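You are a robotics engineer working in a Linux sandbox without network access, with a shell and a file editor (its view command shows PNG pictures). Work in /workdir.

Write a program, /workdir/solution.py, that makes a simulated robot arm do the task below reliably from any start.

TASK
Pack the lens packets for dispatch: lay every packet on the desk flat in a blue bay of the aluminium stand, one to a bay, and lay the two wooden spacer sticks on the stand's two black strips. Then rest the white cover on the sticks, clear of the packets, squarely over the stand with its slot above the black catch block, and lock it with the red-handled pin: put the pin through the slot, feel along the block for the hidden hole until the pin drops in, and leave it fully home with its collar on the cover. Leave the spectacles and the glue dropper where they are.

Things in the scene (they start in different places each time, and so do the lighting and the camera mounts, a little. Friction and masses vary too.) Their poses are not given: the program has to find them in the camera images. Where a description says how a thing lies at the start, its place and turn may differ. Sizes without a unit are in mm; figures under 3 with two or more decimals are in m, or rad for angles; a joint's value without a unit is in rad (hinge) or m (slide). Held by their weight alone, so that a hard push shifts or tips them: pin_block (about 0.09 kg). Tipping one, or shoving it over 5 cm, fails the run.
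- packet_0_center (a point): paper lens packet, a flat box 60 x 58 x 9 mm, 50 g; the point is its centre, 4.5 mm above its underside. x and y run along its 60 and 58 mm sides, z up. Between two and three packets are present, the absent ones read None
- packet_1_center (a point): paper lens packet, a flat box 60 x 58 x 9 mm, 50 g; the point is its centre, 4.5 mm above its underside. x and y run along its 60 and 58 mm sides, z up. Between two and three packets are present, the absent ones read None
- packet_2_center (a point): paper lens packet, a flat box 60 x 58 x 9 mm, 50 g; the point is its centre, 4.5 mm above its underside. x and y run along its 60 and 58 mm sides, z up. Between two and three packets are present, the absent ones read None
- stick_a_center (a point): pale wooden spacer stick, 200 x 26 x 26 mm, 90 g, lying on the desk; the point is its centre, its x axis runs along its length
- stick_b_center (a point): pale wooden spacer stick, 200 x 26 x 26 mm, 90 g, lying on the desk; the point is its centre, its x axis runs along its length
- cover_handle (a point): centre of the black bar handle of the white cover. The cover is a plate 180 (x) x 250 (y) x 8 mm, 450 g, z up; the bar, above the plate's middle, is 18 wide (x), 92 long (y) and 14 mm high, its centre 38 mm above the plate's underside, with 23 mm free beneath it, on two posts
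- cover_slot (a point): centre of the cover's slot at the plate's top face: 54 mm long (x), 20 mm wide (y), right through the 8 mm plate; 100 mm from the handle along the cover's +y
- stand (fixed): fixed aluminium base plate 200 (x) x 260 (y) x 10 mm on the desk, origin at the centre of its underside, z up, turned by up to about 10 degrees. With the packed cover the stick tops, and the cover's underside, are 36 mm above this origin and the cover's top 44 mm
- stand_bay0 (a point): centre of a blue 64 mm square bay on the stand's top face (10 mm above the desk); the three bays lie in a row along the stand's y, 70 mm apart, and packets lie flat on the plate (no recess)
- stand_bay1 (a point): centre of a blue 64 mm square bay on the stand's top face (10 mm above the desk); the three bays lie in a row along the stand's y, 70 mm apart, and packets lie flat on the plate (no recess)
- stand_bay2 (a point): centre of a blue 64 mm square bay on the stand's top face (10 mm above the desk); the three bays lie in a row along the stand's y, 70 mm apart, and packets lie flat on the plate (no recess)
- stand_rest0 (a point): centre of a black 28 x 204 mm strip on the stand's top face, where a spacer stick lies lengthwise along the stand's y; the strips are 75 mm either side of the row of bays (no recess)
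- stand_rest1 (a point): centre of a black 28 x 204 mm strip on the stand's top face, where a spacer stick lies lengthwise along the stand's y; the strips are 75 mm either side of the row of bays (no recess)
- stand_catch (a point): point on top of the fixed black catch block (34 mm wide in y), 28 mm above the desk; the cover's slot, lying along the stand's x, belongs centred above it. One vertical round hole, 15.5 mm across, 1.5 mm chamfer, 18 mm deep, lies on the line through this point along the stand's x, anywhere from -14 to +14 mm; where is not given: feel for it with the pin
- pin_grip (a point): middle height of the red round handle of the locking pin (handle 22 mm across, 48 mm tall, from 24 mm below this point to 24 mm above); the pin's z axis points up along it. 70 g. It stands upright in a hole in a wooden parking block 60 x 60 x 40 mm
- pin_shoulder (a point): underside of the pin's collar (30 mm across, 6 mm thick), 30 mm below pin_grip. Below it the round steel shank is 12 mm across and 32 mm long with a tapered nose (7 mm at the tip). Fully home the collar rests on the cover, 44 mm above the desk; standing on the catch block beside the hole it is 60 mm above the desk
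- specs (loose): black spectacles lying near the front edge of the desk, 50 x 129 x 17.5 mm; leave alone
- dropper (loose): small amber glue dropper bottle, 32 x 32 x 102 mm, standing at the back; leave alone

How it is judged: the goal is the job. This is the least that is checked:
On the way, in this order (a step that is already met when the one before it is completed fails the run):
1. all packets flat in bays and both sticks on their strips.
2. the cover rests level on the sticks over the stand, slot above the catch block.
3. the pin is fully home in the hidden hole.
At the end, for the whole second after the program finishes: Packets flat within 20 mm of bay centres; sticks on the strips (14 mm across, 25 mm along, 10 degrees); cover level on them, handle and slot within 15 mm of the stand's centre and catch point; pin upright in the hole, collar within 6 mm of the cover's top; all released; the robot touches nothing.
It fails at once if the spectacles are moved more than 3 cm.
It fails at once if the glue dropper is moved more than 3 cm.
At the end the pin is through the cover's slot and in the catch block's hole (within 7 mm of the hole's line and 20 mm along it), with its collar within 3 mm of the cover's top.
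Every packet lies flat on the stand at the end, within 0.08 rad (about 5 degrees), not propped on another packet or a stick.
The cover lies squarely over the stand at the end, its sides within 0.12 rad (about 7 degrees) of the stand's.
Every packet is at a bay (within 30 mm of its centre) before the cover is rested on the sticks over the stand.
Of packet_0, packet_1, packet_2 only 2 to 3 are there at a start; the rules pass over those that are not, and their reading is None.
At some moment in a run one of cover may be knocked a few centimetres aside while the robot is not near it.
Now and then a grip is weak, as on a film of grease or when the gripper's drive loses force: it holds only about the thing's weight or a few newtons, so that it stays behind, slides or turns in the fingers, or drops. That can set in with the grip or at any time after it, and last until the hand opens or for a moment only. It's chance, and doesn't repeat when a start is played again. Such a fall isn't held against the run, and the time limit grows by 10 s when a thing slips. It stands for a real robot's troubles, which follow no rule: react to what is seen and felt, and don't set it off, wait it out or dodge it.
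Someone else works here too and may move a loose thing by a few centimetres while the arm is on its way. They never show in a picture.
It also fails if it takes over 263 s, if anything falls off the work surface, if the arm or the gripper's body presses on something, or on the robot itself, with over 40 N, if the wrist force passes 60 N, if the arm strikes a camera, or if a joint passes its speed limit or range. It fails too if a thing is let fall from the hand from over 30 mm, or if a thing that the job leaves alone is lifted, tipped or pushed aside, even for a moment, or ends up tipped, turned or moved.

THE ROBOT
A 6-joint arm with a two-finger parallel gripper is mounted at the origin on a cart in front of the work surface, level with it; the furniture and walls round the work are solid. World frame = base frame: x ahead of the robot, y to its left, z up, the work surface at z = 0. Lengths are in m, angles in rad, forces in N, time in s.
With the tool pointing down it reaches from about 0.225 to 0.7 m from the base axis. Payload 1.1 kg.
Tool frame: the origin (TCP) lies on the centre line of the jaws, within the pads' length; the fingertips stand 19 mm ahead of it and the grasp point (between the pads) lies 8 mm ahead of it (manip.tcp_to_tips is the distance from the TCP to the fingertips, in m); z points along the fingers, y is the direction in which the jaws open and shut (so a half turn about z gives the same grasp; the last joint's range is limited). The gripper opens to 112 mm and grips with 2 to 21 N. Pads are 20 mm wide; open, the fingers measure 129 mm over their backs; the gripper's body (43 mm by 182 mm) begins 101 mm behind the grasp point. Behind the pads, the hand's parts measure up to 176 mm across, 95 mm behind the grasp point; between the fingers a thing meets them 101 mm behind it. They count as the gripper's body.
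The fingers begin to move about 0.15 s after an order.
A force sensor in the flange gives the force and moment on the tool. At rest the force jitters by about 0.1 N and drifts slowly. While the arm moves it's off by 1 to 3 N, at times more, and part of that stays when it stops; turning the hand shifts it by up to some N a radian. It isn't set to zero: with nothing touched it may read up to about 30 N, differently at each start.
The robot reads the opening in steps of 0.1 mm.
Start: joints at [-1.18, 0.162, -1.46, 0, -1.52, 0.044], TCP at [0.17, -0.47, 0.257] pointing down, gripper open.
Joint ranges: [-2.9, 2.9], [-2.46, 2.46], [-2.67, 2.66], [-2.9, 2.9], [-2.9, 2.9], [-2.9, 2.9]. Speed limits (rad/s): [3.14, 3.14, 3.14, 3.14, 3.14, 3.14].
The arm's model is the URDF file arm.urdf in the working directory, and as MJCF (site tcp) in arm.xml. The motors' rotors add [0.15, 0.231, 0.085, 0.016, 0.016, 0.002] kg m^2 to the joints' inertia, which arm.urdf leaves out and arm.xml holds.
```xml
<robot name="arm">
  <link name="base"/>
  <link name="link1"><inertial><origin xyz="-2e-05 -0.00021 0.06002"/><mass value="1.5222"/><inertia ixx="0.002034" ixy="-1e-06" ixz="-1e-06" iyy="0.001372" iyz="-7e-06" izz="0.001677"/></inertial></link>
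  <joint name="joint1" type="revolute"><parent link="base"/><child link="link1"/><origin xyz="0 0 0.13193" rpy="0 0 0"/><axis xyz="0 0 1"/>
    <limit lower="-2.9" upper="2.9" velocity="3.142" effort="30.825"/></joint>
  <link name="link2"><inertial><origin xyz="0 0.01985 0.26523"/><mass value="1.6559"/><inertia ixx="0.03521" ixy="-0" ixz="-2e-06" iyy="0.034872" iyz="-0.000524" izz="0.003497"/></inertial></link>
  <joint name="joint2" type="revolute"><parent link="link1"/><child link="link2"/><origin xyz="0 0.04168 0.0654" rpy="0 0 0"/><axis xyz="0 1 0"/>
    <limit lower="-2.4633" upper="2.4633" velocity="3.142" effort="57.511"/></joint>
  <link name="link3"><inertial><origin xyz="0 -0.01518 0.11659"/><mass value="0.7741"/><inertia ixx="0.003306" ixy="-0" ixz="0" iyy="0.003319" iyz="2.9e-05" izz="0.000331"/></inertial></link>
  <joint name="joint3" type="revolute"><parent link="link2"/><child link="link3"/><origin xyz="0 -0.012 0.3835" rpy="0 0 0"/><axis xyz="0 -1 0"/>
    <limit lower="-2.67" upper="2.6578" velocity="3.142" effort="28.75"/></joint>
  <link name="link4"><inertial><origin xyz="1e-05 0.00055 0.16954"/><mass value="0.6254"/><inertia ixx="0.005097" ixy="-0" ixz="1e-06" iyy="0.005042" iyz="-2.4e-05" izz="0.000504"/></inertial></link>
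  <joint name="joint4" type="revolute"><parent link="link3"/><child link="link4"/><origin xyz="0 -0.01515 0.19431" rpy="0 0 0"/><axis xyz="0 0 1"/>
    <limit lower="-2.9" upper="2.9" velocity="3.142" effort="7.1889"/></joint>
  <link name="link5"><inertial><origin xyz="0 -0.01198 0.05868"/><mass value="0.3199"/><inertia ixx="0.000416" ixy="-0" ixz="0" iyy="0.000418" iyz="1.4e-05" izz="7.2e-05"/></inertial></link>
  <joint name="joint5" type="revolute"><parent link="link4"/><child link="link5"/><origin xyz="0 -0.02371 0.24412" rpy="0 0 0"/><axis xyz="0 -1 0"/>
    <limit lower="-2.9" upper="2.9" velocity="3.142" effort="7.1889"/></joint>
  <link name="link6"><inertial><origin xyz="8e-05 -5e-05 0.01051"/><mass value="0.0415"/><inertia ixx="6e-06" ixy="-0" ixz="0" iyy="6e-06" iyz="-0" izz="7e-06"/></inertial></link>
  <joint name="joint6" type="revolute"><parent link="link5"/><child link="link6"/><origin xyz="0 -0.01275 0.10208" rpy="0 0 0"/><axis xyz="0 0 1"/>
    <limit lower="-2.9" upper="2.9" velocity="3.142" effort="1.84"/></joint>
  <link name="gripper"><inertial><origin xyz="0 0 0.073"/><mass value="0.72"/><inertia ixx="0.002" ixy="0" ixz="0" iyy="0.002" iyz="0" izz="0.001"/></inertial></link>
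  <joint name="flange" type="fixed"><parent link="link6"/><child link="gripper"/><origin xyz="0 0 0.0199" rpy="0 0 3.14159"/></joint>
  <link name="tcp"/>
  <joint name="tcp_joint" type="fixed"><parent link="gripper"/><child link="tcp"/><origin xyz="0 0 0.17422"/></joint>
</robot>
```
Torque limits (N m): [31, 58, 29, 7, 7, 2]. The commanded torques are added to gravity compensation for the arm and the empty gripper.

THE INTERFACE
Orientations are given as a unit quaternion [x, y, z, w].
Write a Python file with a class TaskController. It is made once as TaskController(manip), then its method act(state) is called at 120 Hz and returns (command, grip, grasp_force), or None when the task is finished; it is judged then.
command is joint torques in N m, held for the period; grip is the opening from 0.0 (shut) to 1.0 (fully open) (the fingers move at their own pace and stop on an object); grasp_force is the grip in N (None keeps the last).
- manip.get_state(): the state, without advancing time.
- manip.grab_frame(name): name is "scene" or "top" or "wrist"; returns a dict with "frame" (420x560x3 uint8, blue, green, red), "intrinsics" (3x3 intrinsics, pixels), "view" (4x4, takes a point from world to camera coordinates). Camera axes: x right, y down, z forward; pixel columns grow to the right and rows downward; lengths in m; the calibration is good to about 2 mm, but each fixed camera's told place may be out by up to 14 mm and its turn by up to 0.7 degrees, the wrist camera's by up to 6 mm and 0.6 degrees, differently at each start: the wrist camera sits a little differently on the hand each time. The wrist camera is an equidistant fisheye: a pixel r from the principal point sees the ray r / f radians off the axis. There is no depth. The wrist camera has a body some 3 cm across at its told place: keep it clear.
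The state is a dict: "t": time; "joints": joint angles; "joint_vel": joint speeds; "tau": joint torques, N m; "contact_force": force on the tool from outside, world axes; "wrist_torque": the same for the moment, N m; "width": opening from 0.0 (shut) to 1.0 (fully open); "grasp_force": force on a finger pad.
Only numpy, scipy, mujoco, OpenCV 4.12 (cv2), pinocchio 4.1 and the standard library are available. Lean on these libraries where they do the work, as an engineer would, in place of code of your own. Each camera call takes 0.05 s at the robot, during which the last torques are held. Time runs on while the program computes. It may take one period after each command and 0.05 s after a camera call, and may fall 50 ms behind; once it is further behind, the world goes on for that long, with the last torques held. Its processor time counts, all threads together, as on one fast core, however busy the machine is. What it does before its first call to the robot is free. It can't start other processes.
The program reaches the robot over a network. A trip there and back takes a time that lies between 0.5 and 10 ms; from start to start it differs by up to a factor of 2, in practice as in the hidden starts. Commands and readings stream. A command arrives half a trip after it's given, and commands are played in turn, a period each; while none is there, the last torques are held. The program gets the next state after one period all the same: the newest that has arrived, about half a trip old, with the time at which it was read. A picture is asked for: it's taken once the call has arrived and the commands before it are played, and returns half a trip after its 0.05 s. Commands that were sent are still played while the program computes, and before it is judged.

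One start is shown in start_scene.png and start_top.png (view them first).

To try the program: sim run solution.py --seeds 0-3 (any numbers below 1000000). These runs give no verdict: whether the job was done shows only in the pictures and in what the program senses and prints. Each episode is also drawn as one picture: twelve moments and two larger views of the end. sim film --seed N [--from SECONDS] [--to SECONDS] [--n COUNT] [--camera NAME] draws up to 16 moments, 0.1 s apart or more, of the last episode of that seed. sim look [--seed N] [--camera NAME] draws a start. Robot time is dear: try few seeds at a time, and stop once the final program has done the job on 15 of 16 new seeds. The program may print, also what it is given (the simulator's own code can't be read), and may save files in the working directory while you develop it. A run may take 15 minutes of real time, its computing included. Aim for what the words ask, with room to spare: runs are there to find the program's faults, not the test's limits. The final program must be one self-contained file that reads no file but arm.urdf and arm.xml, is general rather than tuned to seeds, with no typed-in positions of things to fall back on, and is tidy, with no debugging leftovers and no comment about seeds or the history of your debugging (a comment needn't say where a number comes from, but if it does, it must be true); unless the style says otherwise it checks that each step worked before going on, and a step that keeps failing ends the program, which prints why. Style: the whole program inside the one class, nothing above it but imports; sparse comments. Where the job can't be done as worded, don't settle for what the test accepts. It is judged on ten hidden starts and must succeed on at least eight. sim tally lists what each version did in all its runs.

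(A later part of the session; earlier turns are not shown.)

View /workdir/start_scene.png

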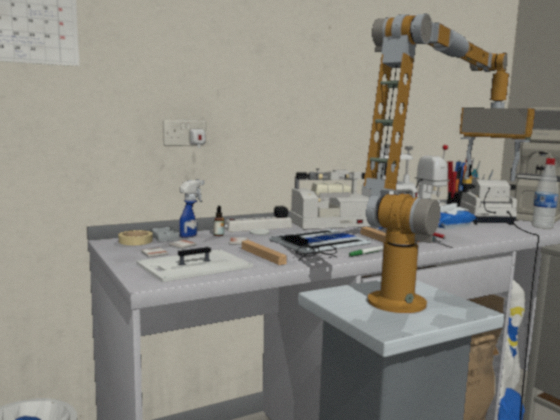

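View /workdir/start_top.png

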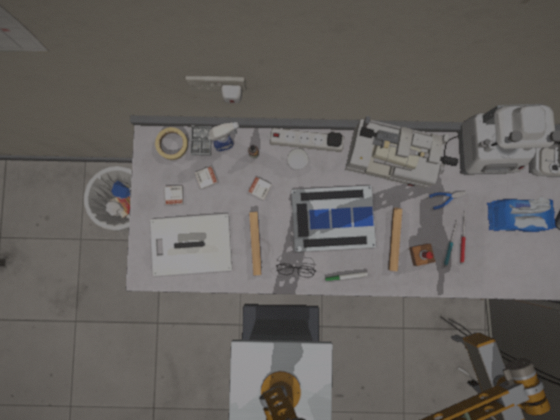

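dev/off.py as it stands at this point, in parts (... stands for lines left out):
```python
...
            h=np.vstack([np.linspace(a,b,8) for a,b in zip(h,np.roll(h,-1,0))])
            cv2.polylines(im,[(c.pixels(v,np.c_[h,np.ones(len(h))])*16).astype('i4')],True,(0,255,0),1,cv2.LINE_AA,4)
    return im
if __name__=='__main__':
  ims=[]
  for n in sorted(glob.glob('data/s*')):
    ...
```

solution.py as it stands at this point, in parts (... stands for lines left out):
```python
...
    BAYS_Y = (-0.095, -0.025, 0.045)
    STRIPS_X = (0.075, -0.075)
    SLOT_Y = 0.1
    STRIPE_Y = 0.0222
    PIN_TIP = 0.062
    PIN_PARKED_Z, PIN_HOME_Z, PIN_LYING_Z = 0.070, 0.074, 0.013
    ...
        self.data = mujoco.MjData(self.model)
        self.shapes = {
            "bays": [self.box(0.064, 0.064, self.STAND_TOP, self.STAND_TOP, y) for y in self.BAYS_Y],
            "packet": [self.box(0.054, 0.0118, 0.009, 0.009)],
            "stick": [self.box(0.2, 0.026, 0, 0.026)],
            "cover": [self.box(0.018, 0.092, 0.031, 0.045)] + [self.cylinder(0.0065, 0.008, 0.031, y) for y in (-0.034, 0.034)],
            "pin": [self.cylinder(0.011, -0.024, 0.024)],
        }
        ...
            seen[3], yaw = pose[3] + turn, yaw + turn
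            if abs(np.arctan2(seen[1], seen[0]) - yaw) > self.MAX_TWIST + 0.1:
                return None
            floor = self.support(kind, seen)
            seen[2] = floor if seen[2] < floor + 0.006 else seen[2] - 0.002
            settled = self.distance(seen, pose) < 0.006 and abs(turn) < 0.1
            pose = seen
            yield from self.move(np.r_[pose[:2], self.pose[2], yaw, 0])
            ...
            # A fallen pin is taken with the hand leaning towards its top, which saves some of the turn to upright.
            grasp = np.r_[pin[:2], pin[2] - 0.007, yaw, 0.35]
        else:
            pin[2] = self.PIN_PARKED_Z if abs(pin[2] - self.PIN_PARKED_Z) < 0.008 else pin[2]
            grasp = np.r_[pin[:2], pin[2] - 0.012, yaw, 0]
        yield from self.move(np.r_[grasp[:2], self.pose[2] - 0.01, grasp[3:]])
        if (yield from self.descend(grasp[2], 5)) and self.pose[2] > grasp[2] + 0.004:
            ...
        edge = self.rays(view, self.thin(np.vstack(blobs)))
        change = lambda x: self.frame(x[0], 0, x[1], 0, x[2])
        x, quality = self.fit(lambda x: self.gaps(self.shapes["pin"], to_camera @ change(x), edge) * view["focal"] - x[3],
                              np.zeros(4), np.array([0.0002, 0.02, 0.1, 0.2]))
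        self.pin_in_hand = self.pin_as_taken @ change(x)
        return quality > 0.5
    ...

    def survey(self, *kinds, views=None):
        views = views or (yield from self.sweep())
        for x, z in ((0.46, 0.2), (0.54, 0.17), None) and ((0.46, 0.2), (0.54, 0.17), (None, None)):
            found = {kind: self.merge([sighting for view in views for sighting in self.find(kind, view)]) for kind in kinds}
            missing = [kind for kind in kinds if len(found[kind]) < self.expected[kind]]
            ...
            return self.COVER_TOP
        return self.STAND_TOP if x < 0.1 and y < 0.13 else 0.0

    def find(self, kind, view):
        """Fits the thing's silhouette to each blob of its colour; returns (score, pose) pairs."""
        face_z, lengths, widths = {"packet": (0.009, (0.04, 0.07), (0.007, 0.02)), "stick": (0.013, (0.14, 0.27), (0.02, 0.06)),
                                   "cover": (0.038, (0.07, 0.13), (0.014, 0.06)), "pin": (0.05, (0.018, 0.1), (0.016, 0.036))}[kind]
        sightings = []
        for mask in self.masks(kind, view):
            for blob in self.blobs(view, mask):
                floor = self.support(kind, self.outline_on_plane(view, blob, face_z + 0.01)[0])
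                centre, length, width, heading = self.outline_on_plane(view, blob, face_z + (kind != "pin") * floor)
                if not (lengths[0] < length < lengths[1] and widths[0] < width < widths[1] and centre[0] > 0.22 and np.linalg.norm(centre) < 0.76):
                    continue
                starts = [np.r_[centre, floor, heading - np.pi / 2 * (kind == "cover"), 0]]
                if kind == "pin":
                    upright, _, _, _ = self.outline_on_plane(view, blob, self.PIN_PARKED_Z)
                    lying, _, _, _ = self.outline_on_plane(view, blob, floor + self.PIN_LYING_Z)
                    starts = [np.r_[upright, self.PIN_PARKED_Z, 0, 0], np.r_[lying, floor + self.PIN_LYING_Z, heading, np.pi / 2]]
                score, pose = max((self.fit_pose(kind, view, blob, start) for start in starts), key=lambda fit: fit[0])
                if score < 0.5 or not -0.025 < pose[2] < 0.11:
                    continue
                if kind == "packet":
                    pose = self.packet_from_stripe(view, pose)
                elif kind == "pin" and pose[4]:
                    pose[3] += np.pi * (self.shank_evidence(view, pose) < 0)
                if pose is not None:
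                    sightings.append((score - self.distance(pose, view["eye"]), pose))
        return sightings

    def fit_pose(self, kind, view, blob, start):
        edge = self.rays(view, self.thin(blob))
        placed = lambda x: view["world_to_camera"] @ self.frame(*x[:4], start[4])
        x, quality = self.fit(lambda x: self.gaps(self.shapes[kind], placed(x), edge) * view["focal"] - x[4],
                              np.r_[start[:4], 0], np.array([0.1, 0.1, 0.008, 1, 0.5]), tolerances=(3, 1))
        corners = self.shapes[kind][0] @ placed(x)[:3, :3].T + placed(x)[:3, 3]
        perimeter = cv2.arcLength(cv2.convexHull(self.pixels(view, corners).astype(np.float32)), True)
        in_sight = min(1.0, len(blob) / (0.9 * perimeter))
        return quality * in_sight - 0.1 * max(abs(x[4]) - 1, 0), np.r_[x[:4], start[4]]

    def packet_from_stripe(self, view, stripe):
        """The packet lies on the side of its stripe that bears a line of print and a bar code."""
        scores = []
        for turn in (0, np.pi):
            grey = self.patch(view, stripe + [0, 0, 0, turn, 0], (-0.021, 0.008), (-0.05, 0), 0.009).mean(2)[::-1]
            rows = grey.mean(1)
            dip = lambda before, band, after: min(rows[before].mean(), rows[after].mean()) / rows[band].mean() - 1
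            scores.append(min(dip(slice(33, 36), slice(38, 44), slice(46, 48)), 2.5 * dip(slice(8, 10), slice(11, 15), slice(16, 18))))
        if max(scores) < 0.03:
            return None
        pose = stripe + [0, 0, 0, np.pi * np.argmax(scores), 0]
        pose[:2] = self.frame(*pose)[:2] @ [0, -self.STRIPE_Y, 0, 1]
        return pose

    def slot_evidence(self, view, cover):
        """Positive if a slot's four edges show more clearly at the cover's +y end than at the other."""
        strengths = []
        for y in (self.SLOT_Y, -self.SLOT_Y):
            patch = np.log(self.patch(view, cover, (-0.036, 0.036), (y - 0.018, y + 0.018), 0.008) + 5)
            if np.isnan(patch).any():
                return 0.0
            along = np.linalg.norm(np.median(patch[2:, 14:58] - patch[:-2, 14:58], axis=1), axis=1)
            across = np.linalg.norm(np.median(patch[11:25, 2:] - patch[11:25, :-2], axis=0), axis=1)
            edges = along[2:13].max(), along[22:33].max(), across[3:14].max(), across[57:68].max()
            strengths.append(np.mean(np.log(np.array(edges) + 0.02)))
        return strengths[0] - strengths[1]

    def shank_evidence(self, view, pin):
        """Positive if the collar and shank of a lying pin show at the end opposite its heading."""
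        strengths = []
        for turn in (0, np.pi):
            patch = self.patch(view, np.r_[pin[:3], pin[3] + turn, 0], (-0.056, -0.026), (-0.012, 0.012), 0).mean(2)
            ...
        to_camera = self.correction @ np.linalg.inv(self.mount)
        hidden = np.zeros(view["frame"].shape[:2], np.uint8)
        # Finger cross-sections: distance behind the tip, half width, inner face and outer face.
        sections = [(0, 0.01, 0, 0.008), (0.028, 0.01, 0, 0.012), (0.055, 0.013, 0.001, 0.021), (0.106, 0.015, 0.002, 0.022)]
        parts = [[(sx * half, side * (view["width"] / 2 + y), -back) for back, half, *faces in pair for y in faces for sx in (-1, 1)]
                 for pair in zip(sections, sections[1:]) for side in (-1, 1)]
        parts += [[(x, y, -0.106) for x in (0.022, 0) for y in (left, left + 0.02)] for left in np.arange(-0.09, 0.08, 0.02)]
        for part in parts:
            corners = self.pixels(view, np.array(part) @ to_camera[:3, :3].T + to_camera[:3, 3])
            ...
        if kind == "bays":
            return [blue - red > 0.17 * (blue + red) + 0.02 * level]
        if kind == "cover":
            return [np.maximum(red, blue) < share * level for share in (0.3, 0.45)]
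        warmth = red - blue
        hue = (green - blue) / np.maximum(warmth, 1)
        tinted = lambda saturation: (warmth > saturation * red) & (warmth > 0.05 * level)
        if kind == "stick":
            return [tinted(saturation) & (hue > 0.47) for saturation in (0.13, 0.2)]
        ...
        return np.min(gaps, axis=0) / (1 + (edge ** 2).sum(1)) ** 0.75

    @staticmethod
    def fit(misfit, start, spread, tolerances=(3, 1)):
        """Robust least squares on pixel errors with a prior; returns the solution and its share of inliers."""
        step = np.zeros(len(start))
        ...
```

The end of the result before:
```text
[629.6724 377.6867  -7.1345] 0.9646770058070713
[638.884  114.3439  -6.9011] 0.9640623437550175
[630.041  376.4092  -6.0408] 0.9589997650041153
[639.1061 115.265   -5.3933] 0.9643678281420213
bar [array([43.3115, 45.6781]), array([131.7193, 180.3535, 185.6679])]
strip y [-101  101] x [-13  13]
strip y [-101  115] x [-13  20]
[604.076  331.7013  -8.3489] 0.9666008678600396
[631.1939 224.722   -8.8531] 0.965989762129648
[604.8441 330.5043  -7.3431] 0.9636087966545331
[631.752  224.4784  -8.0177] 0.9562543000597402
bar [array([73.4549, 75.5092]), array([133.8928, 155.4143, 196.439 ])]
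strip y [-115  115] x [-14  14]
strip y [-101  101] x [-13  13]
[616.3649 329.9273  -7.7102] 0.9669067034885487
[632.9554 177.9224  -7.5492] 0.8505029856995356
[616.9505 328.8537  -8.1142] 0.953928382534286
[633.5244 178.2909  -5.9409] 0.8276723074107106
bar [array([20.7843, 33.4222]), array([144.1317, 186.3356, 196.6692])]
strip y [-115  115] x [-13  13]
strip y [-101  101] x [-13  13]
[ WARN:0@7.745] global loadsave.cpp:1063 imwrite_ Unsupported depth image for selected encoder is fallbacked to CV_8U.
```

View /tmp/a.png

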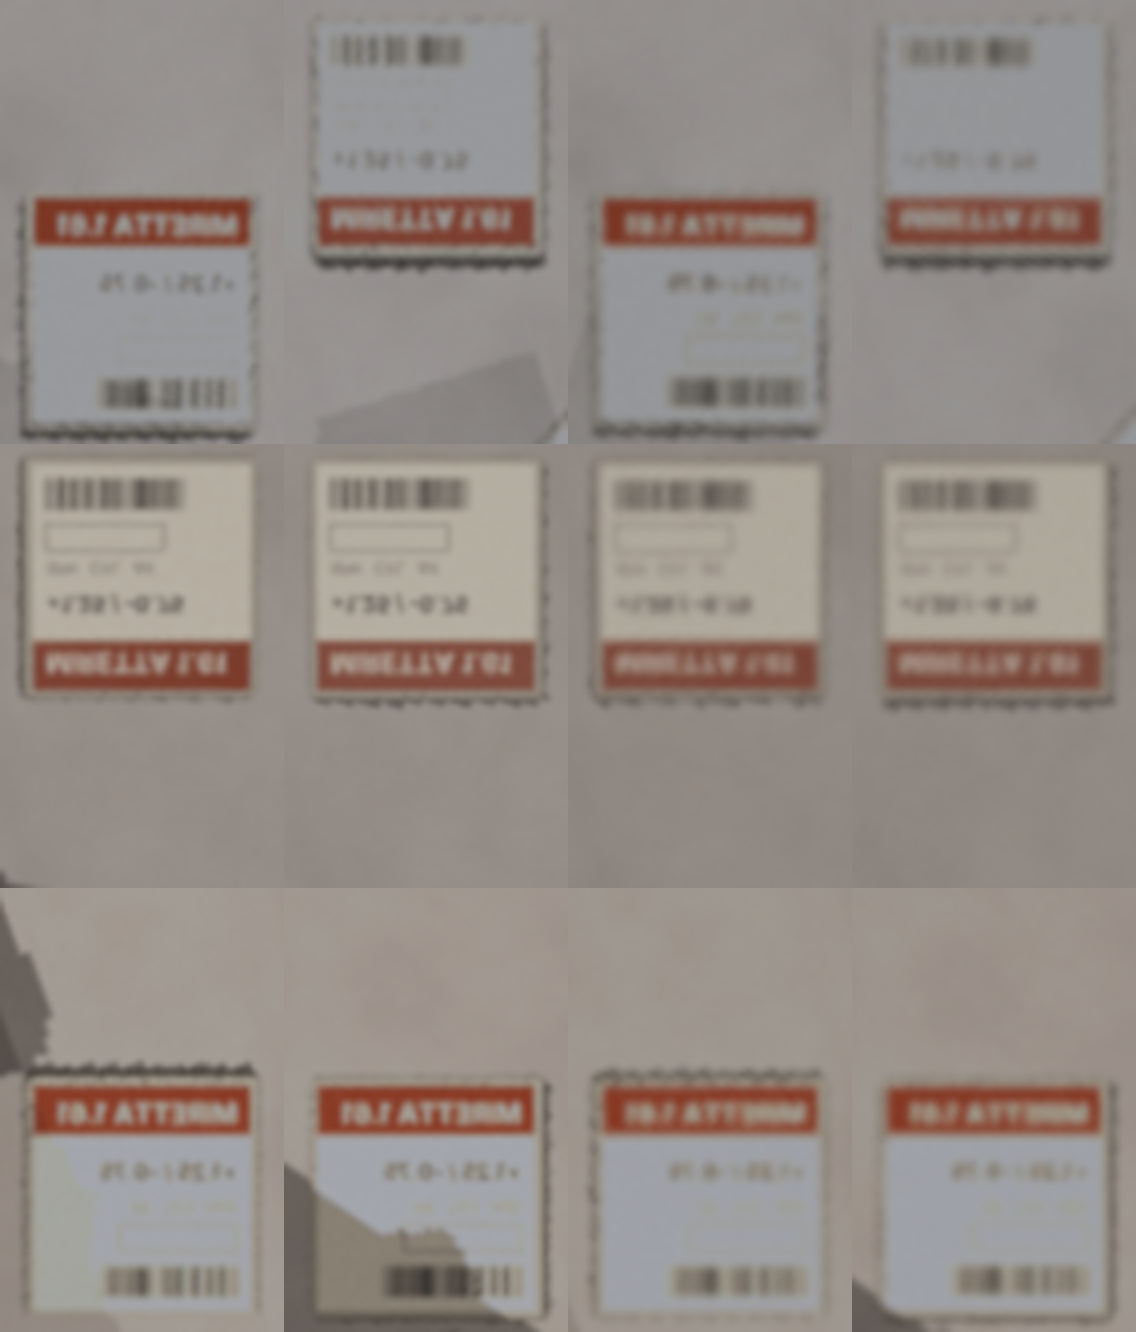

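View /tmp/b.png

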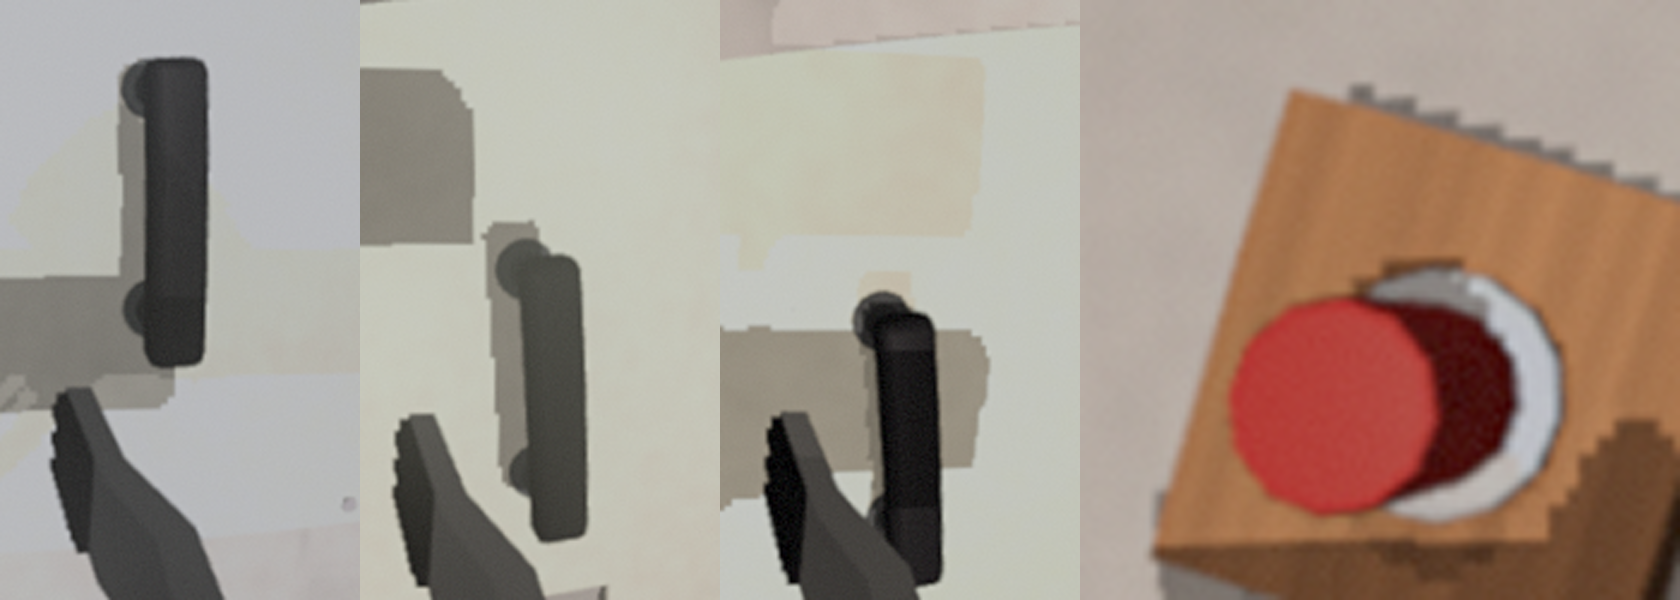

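```bash
cd /workdir; cat > /tmp/e.py <<'EOF'
import re
s=open('solution.py').read()
def rep(a,b):
    global s
    assert s.count(a)==1,(s.count(a),a)
    s=s.replace(a,b)
def between(a,b,new):
    global s
    i=s.index(a);j=s.index(b,i);s=s[:i]+new+s[j:]
def save(): open('solution.py','w').write(s)
EOF
cat > /tmp/e1.py <<'EOF'
exec(open('/tmp/e.py').read())
rep("STRIPE_Y = 0.0222","STRIPE_Y = 0.0215")
rep("0.054, 0.0118,","0.0527, 0.0115,")
between('''            "cover": [self.box''','''        }''','''            "cover": [np.vstack([self.box(0.018, 0.087, 0.0335, 0.0425), self.box(0.013, 0.092, 0.0335, 0.0425), self.box(0.013, 0.087, 0.031, 0.045)])]
            + [self.cylinder(radius, 0.008, top, y) for radius, top in ((0.009, 0.011), (0.0055, 0.031)) for y in (-0.035, 0.035)],
            "pin": [self.cylinder(0.0109, -0.024, 0.024)],
''')
rep("[(0, 0.01, 0, 0.008), (0.028, 0.01, 0, 0.012), (0.055, 0.013, 0.001, 0.021), (0.106, 0.015, 0.002, 0.022)]",
    "[(0, 0.009, 0, 0.0065), (0.024, 0.009, 0, 0.009), (0.055, 0.008, 0.001, 0.015), (0.1, 0.007, 0.002, 0.014)]")
rep("[[(x, y, -0.106) for x in (0.022, 0) for y in (left, left + 0.02)] for left in np.arange(-0.09, 0.08, 0.02)]",
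    "[[(x, y, -0.106) for x in (0.016, -0.03) for y in (left, left + 0.02)] for left in np.arange(-0.09, 0.08, 0.02)]")
rep("> 0], 75)","> 0], 92)")
rep("for share in (0.3, 0.45)","for share in (0.27, 0.38, 0.5)")
rep("warmth > 0.05 * level","warmth > 0.04 * level")
between("    def find(","    def slot_evidence",'''    def find(self, kind, view):
        """Fits the thing's silhouette to each blob of its colour; returns (score, pose) pairs."""
        face_z, lengths, widths = {"packet": (0.009, (0.04, 0.07), (0.007, 0.02)), "stick": (0.013, (0.14, 0.27), (0.02, 0.06)),
                                   "cover": (0.038, (0.075, 0.13), (0.014, 0.06)), "pin": (0.05, (0.018, 0.1), (0.016, 0.036))}[kind]
        sightings = []
        for mask in self.masks(kind, view):
            for blob in self.blobs(view, mask):
                floor = self.support(kind, self.outline_on_plane(view, blob, face_z + 0.01)[0])
                centre, length, width, heading = self.outline_on_plane(view, blob, face_z + (kind != "pin") * floor)
                if not (lengths[0] < length < lengths[1] and widths[0] < width < widths[1] and centre[0] > 0.22 and np.linalg.norm(centre) < 0.76):
                    continue
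                starts = [np.r_[centre, floor, heading - np.pi / 2 * (kind == "cover"), 0]]
                if kind == "cover" and not self.on_white_plate(view, starts[0]):
                    continue
                if kind == "pin":
                    upright = self.PIN_HOME_Z if floor == self.COVER_TOP else self.PIN_PARKED_Z
                    starts = [np.r_[self.outline_on_plane(view, blob, z)[0], z, heading, lean]
                              for z, lean in ((upright, 0), (floor + self.PIN_LYING_Z, np.pi / 2))]
                score, pose = max((self.fit_pose(kind, view, blob, start) for start in starts), key=lambda fit: fit[0])
                if score < 0.55 or not -0.02 < pose[2] < 0.11:
                    continue
                if kind == "packet":
                    pose = self.packet_from_stripe(view, pose)
                elif kind == "pin" and pose[4]:
                    pose[3] += np.pi * (self.shank_evidence(view, pose) < 0)
                if pose is not None:
                    sightings.append((score - 0.6 * self.distance(pose, view["eye"]), pose))
        return sightings

    def fit_pose(self, kind, view, blob, start):
        edge = self.rays(view, self.thin(blob))
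        placed = lambda x: view["world_to_camera"] @ self.frame(*x[:4], start[4])
        swell = -0.8 if kind == "pin" else -0.3
        x, quality = self.fit(lambda x: self.gaps(self.shapes[kind], placed(x), edge) * view["focal"] - x[4],
                              np.r_[start[:4], swell], np.array([0.1, 0.1, 0.006, 1, 0.4]), tolerances=(12, 1.2))
        corners = self.shapes[kind][0] @ placed(x)[:3, :3].T + placed(x)[:3, 3]
        perimeter = cv2.arcLength(cv2.convexHull(self.pixels(view, corners).astype(np.float32)), True)
        in_sight = min(1.0, len(blob) / (0.9 * perimeter))
        score = quality * in_sight - 0.2 * max(abs(x[4] - swell) - 0.7, 0)
        # Height from apparent size is rough: unless clearly raised, the thing rests where it is expected to.
        middle = x[2] + self.shapes[kind][0][:, 2].mean()
        if x[2] < start[2] + 0.03 * (view["eye"][2] - middle):
            x[:2] += (view["eye"][:2] - x[:2]) * (start[2] - x[2]) / (view["eye"][2] - middle)
            score, x[2] = score - 10 * max(start[2] - x[2] - 0.012, 0), start[2] if start[2] - x[2] < 1 else x[2]
        return score, np.r_[x[:4], start[4]]

    def on_white_plate(self, view, cover):
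        """Tells the cover's handle from the stand's black parts by the plain plate round it."""
        patch = self.patch(view, cover, (-0.075, 0.075), (-0.075, 0.075), 0.008)[::3, ::3] / self.white
        ring = np.r_[patch[:, :10].reshape(-1, 3), patch[:, -10:].reshape(-1, 3)]
        ring = ring[~np.isnan(ring[:, 0])]
        return len(ring) > 250 and np.mean((ring[:, 0] < 1.35 * ring[:, 2]) & (ring.min(1) > 0.3 * np.percentile(ring, 90))) > 0.97

    def packet_from_stripe(self, view, stripe):
        """The packet lies on the side of its stripe that bears a line of print and a bar code."""
        scores = []
        for turn in (0, np.pi):
            grey = self.patch(view, stripe + [0, 0, 0, turn, 0], (-0.021, 0.008), (-0.05, 0), 0.009).mean(2)[::-1]
            dip = lambda a, b, c, d: np.mean(np.minimum(grey[a], grey[d]) / grey[b:c + 1].mean(0)) - 1
            scores.append(np.nan_to_num(np.minimum(dip(36, 40, 44, 47), 3 * dip(10, 14, 16, 19)), nan=-1))
        if max(scores) < 0.03:
            return None
        pose = stripe + [0, 0, 0, np.pi * np.argmax(scores), 0]
        pose[:2] = self.frame(*pose)[:2] @ [0, -self.STRIPE_Y, 0, 1]
        return pose

''')
rep("start[2] if start[2] - x[2] < 1 else x[2]","start[2]")
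rep('''            floor = self.support(kind, seen)
            seen[2] = floor if seen[2] < floor + 0.006 else seen[2] - 0.002
''','')
rep('''            pin[2] = self.PIN_PARKED_Z if abs(pin[2] - self.PIN_PARKED_Z) < 0.008 else pin[2]
''','')
rep("((0.46, 0.2), (0.54, 0.17), None) and ","")
rep('''np.zeros(4), np.array([0.0002, 0.02, 0.1, 0.2]))''','''np.array([0, 0, 0, -0.8]), np.array([0.0002, 0.02, 0.1, 0.2]), tolerances=(20, 1.2))''')
rep("tolerances=(3, 1)):","tolerances):")
save()
EOF
python /tmp/e1.py; cat >> dev/off.py <<'EOF'
EOF
sed -i "s/^if __name__=='__main__':/def verbose():\n    f=TaskController.fit\n    def g(*a,**k):\n        x,q=f(*a,**k)\n        if q>.6 and len(x)<6: print('      raw z %.1f grow %.2f q %.2f'%(x[2]*1e3,x[-1],q))\n        return x,q\n    TaskController.fit=staticmethod(g)\nif __name__=='__main__':\n  verbose()/; s/for sub in .*/for sub in ([0,1,4,5,7],):/" dev/off.py; python dev/off.py | awk '/raw z/{r=$0;next}{print $0, r; r=""}'
```

View /tmp/a.png

```text
[ 0.558  -0.1662  0.     -0.1203  0.    ] 
cal [ 0.5561 -0.1684  0.     -0.1258  0.    ] [-0.4765 -2.3984  3.279 ] [[-0.0025  0.0008 -0.0058]] 0.20514535903930664 
0 stick 0.80 [ 490.  -349.1    0. ] [159.   0.]        raw z -8.5 grow -1.46 q 0.93
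0 stick 0.73 [ 490.3 -349.2    0. ] [158.9   0. ]  
0 pin 0.96 [ 522.4 -469.2   70. ] [64.9  0. ]        raw z 11.1 grow -0.49 q 0.72
   t 0.11 
1 packet 1.01 [645.3  96.5   0. ] [17.7  0. ]        raw z -0.7 grow -0.39 q 0.97
1 packet 0.99 [676.3 193.5   0. ] [238.7   0. ]  
1 stick 0.97 [447.8 143.1   0. ] [7.3 0. ]        raw z -9.7 grow -1.67 q 0.87
1 stick 0.71 [ 485.6 -347.9    0. ] [158.8   0. ]  
1 stick 0.90 [447.9 143.1   0. ] [7.3 0. ]  
1 cover 0.99 [408.3 331.8   0. ] [1.8 0. ] 0.0       raw z -1.0 grow -0.77 q 0.90
1 cover 1.05 [408.6 331.6   0. ] [2. 0.] 0.0 
1 cover 1.06 [408.6 331.5   0. ] [2. 0.] 0.0 
   t 0.33 
2 packet 0.99 [622.3 354.9   0. ] [339.6   0. ]        raw z 0.3 grow -0.49 q 0.97
2 packet 1.04 [645.2  96.9   0. ] [17.5  0. ]  
2 packet 0.91 [676.3 193.8   0. ] [239.1   0. ]  
2 stick 0.96 [447.4 142.4   0. ] [7.4 0. ]        raw z -0.4 grow -1.78 q 0.94
2 stick 0.87 [447.5 142.6   0. ] [7.4 0. ]  
2 cover 0.68 [572.2 -31.1  16.5] [83.1  0. ] 0.0       raw z 16.5 grow -0.33 q 0.84
   t 0.20 
   t 0.23       raw z 21.7 grow -2.32 q 0.79
   t 0.05 
   t 0.07       raw z -15.4 grow -1.12 q 0.95
   t 0.04 
   t 0.03 
8 stick 0.85 [ 488.4 -348.     0. ] [158.8   0. ]        raw z -0.6 grow -1.71 q 0.95
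8 stick 0.76 [ 488.4 -348.1    0. ] [158.8   0. ]  
8 pin 0.98 [ 522.7 -468.7   70. ] [173.8   0. ]        raw z 62.1 grow -1.09 q 0.97
   t 0.19 
9 packet 1.01 [622.3 354.8   0. ] [339.6   0. ]        raw z -0.5 grow -0.37 q 0.97
9 packet 1.03 [645.3  96.9   0. ] [17.5  0. ]  
9 packet 0.91 [676.3 193.9   0. ] [239.   0.]  
   t 0.21       raw z 2.4 grow -3.14 q 0.61
10 cover 0.76 [407.6 332.6   0. ] [1.7 0. ] 0.0       raw z -1.8 grow -1.11 q 0.87
10 cover 0.88 [407.3 332.7   0. ] [2.1 0. ] 0.0 
   t 0.24 
[ 0.5312 -0.0997  0.      0.1382  0.    ] 
cal [ 0.5343 -0.1036  0.      0.1345  0.    ] [-4.3708  2.4176 -1.2266] [[-0.0025 -0.0001 -0.0033]] 0.15801644325256348 
0 stick 0.93 [432.8  80.3   0. ] [175.4   0. ]        raw z -1.5 grow -1.23 q 0.96
0 stick 0.87 [ 517.6 -355.2    0. ] [149.4   0. ]  
0 stick 0.83 [432.7  80.5   0. ] [175.5   0. ]  
0 stick 0.82 [ 517.4 -355.1    0. ] [149.4   0. ]  
0 pin 0.96 [ 432.2 -451.6   70. ] [40.8  0. ]        raw z 3.5 grow -0.32 q 0.82
   t 0.13 
1 packet 1.11 [625.9 324.7   0. ] [77.3  0. ]        raw z -0.1 grow -0.51 q 0.98
1 packet 1.06 [651.7 218.5   0. ] [72.  0.]  
1 packet 0.82 [700.2 123.9   0. ] [313.9   0. ]  
1 stick 1.04 [432.9  80.2   0. ] [175.4   0. ]        raw z -3.7 grow -0.96 q 0.95
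1 stick 1.03 [432.9  80.3   0. ] [175.4   0. ]  
1 cover 0.91 [420.8 278.8   0. ] [6.9 0. ] 0.0       raw z -0.1 grow -0.97 q 0.91
1 cover 0.97 [420.9 278.4   0. ] [7.1 0. ] 0.0 
1 cover 1.05 [421.1 278.2   0. ] [7.3 0. ] 0.0 
   t 0.45 
2 packet 0.98 [625.9 324.9   0. ] [77.4  0. ]        raw z -2.2 grow -0.38 q 0.98
2 packet 1.00 [651.7 218.8   0. ] [71.9  0. ]  
2 packet 0.77 [700.4 124.1   0. ] [314.1   0. ]  
2 stick 1.06 [432.9  80.1   0. ] [175.4   0. ]        raw z -0.1 grow -1.48 q 0.95
2 stick 0.96 [432.6  79.9   0. ] [175.4   0. ]  
   t 0.23 
   t 0.04 
   t 0.03 
   t 0.09       raw z -19.3 grow -0.62 q 0.87
   t 0.03 
   t 0.04 
8 stick 0.85 [ 517.1 -355.1    0. ] [149.6   0. ]        raw z -0.5 grow -1.61 q 0.96
8 stick 0.77 [ 517.1 -355.1    0. ] [149.6   0. ]  
8 pin 0.91 [ 432.1 -451.3   70. ] [134.   0.]        raw z 69.4 grow -0.83 q 0.96
   t 0.11 
9 packet 1.00 [625.9 324.9   0. ] [77.5  0. ]        raw z -1.4 grow -0.30 q 0.98
9 packet 0.98 [651.8 218.8   0. ] [71.9  0. ]  
9 packet 0.71 [700.4 123.9   0. ] [314.2   0. ]  
9 stick 0.77 [479.6  76.4   0. ] [175.4   0. ]        raw z -11.2 grow -1.00 q 0.81
9 stick 0.78 [478.3  76.4   0. ] [175.3   0. ]  
   t 0.37       raw z -3.9 grow -0.77 q 0.63
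10 cover 0.64 [420.2 277.7   0. ] [7. 0.] 0.0       raw z 2.6 grow -1.41 q 0.81
10 cover 0.78 [419.6 280.    0. ] [7.2 0. ] 0.0 
   t 0.15 
[ 0.5171 -0.1754  0.     -0.1282  0.    ] 
cal [ 0.5207 -0.174   0.     -0.1229  0.    ] [-2.7744  1.8011 -1.8191] [[-0.0014  0.0049  0.0063]] 0.23002409934997559 
0 stick 0.91 [450.6  48.7   0. ] [170.7   0. ]        raw z -1.2 grow -1.57 q 0.91
0 stick 0.92 [ 494.8 -369.2    0. ] [2. 0.]  
0 stick 0.81 [451.1  47.9   0. ] [170.9   0. ]  
0 stick 0.85 [ 495.5 -369.     0. ] [1.8 0. ]  
0 pin 0.93 [ 491.2 -451.4   70. ] [59.  0.]        raw z 10.1 grow -0.32 q 0.69
   t 0.18 
1 packet 0.94 [615.  191.1   0. ] [236.6   0. ]        raw z 0.8 grow -0.51 q 0.97
1 packet 0.99 [655.2  64.2   0. ] [3.1 0. ]  
1 stick 1.00 [450.7  48.2   0. ] [170.7   0. ]        raw z -6.2 grow -0.60 q 0.95
1 stick 1.01 [451.2  48.    0. ] [170.9   0. ]  
1 cover 0.95 [418.3 260.9   0. ] [8.5 0. ] -2.520105       raw z -0.6 grow -0.67 q 0.88
1 cover 1.00 [418.4 260.8   0. ] [8.4 0. ] -2.5294607 
1 cover 1.01 [418.7 260.5   0. ] [8.7 0. ] -2.5266106 
   t 0.62 
2 packet 0.99 [609.2 348.1   0. ] [200.5   0. ]        raw z 0.7 grow -0.56 q 0.96
2 packet 0.87 [615.2 191.6   0. ] [236.5   0. ]  
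2 packet 1.05 [655.4  64.6   0. ] [3.4 0. ]  
2 stick 0.85 [450.9  47.9   0. ] [170.8   0. ]        raw z 3.1 grow -2.02 q 0.88
2 stick 0.79 [450.9  48.2   0. ] [170.7   0. ]  
   t 0.27       raw z 13.8 grow -0.01 q 0.80
   t 0.24       raw z -10.0 grow -1.61 q 0.83
   t 0.04 
5 stick 0.92 [457.   47.3   0. ] [170.9   0. ]        raw z -18.6 grow -1.48 q 0.70
   t 0.11 
   t 0.08       raw z -0.5 grow -1.79 q 0.95
   t 0.04 
8 stick 0.91 [ 494.  -369.1    0. ] [1.9 0. ]        raw z -0.9 grow -1.64 q 0.92
8 stick 0.83 [ 493.9 -369.2    0. ] [1.8 0. ]  
8 pin 0.92 [ 491.4 -451.3   70. ] [-4.3  0. ]        raw z 59.1 grow -0.88 q 0.92
   t 0.19 
9 packet 1.01 [609.4 348.2   0. ] [200.3   0. ]        raw z 0.8 grow -0.43 q 0.98
9 packet 0.88 [615.1 191.6   0. ] [236.6   0. ]  
9 packet 1.05 [664.   77.7   0. ] [2.8 0. ]  
9 stick 0.82 [456.4  47.    0. ] [171.   0.]        raw z -26.9 grow -0.73 q 0.82
9 stick 0.78 [458.4  46.9   0. ] [170.9   0. ]  
9 cover 0.84 [417.9 261.1   0. ] [8.7 0. ] 0.0       raw z -4.4 grow -0.83 q 0.83
9 cover 0.89 [417.9 261.2   0. ] [8.7 0. ] 0.0 
9 cover 0.91 [418.  261.1   0. ] [8.8 0. ] 0.0 
   t 0.23 
10 cover 0.77 [417.1 261.9   0. ] [8.2 0. ] 0.0       raw z 0.6 grow -0.83 q 0.88
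10 cover 0.83 [417.  262.3   0. ] [8. 0.] 0.0 
10 cover 0.85 [416.8 262.6   0. ] [8.1 0. ] 0.0 
   t 0.13
```

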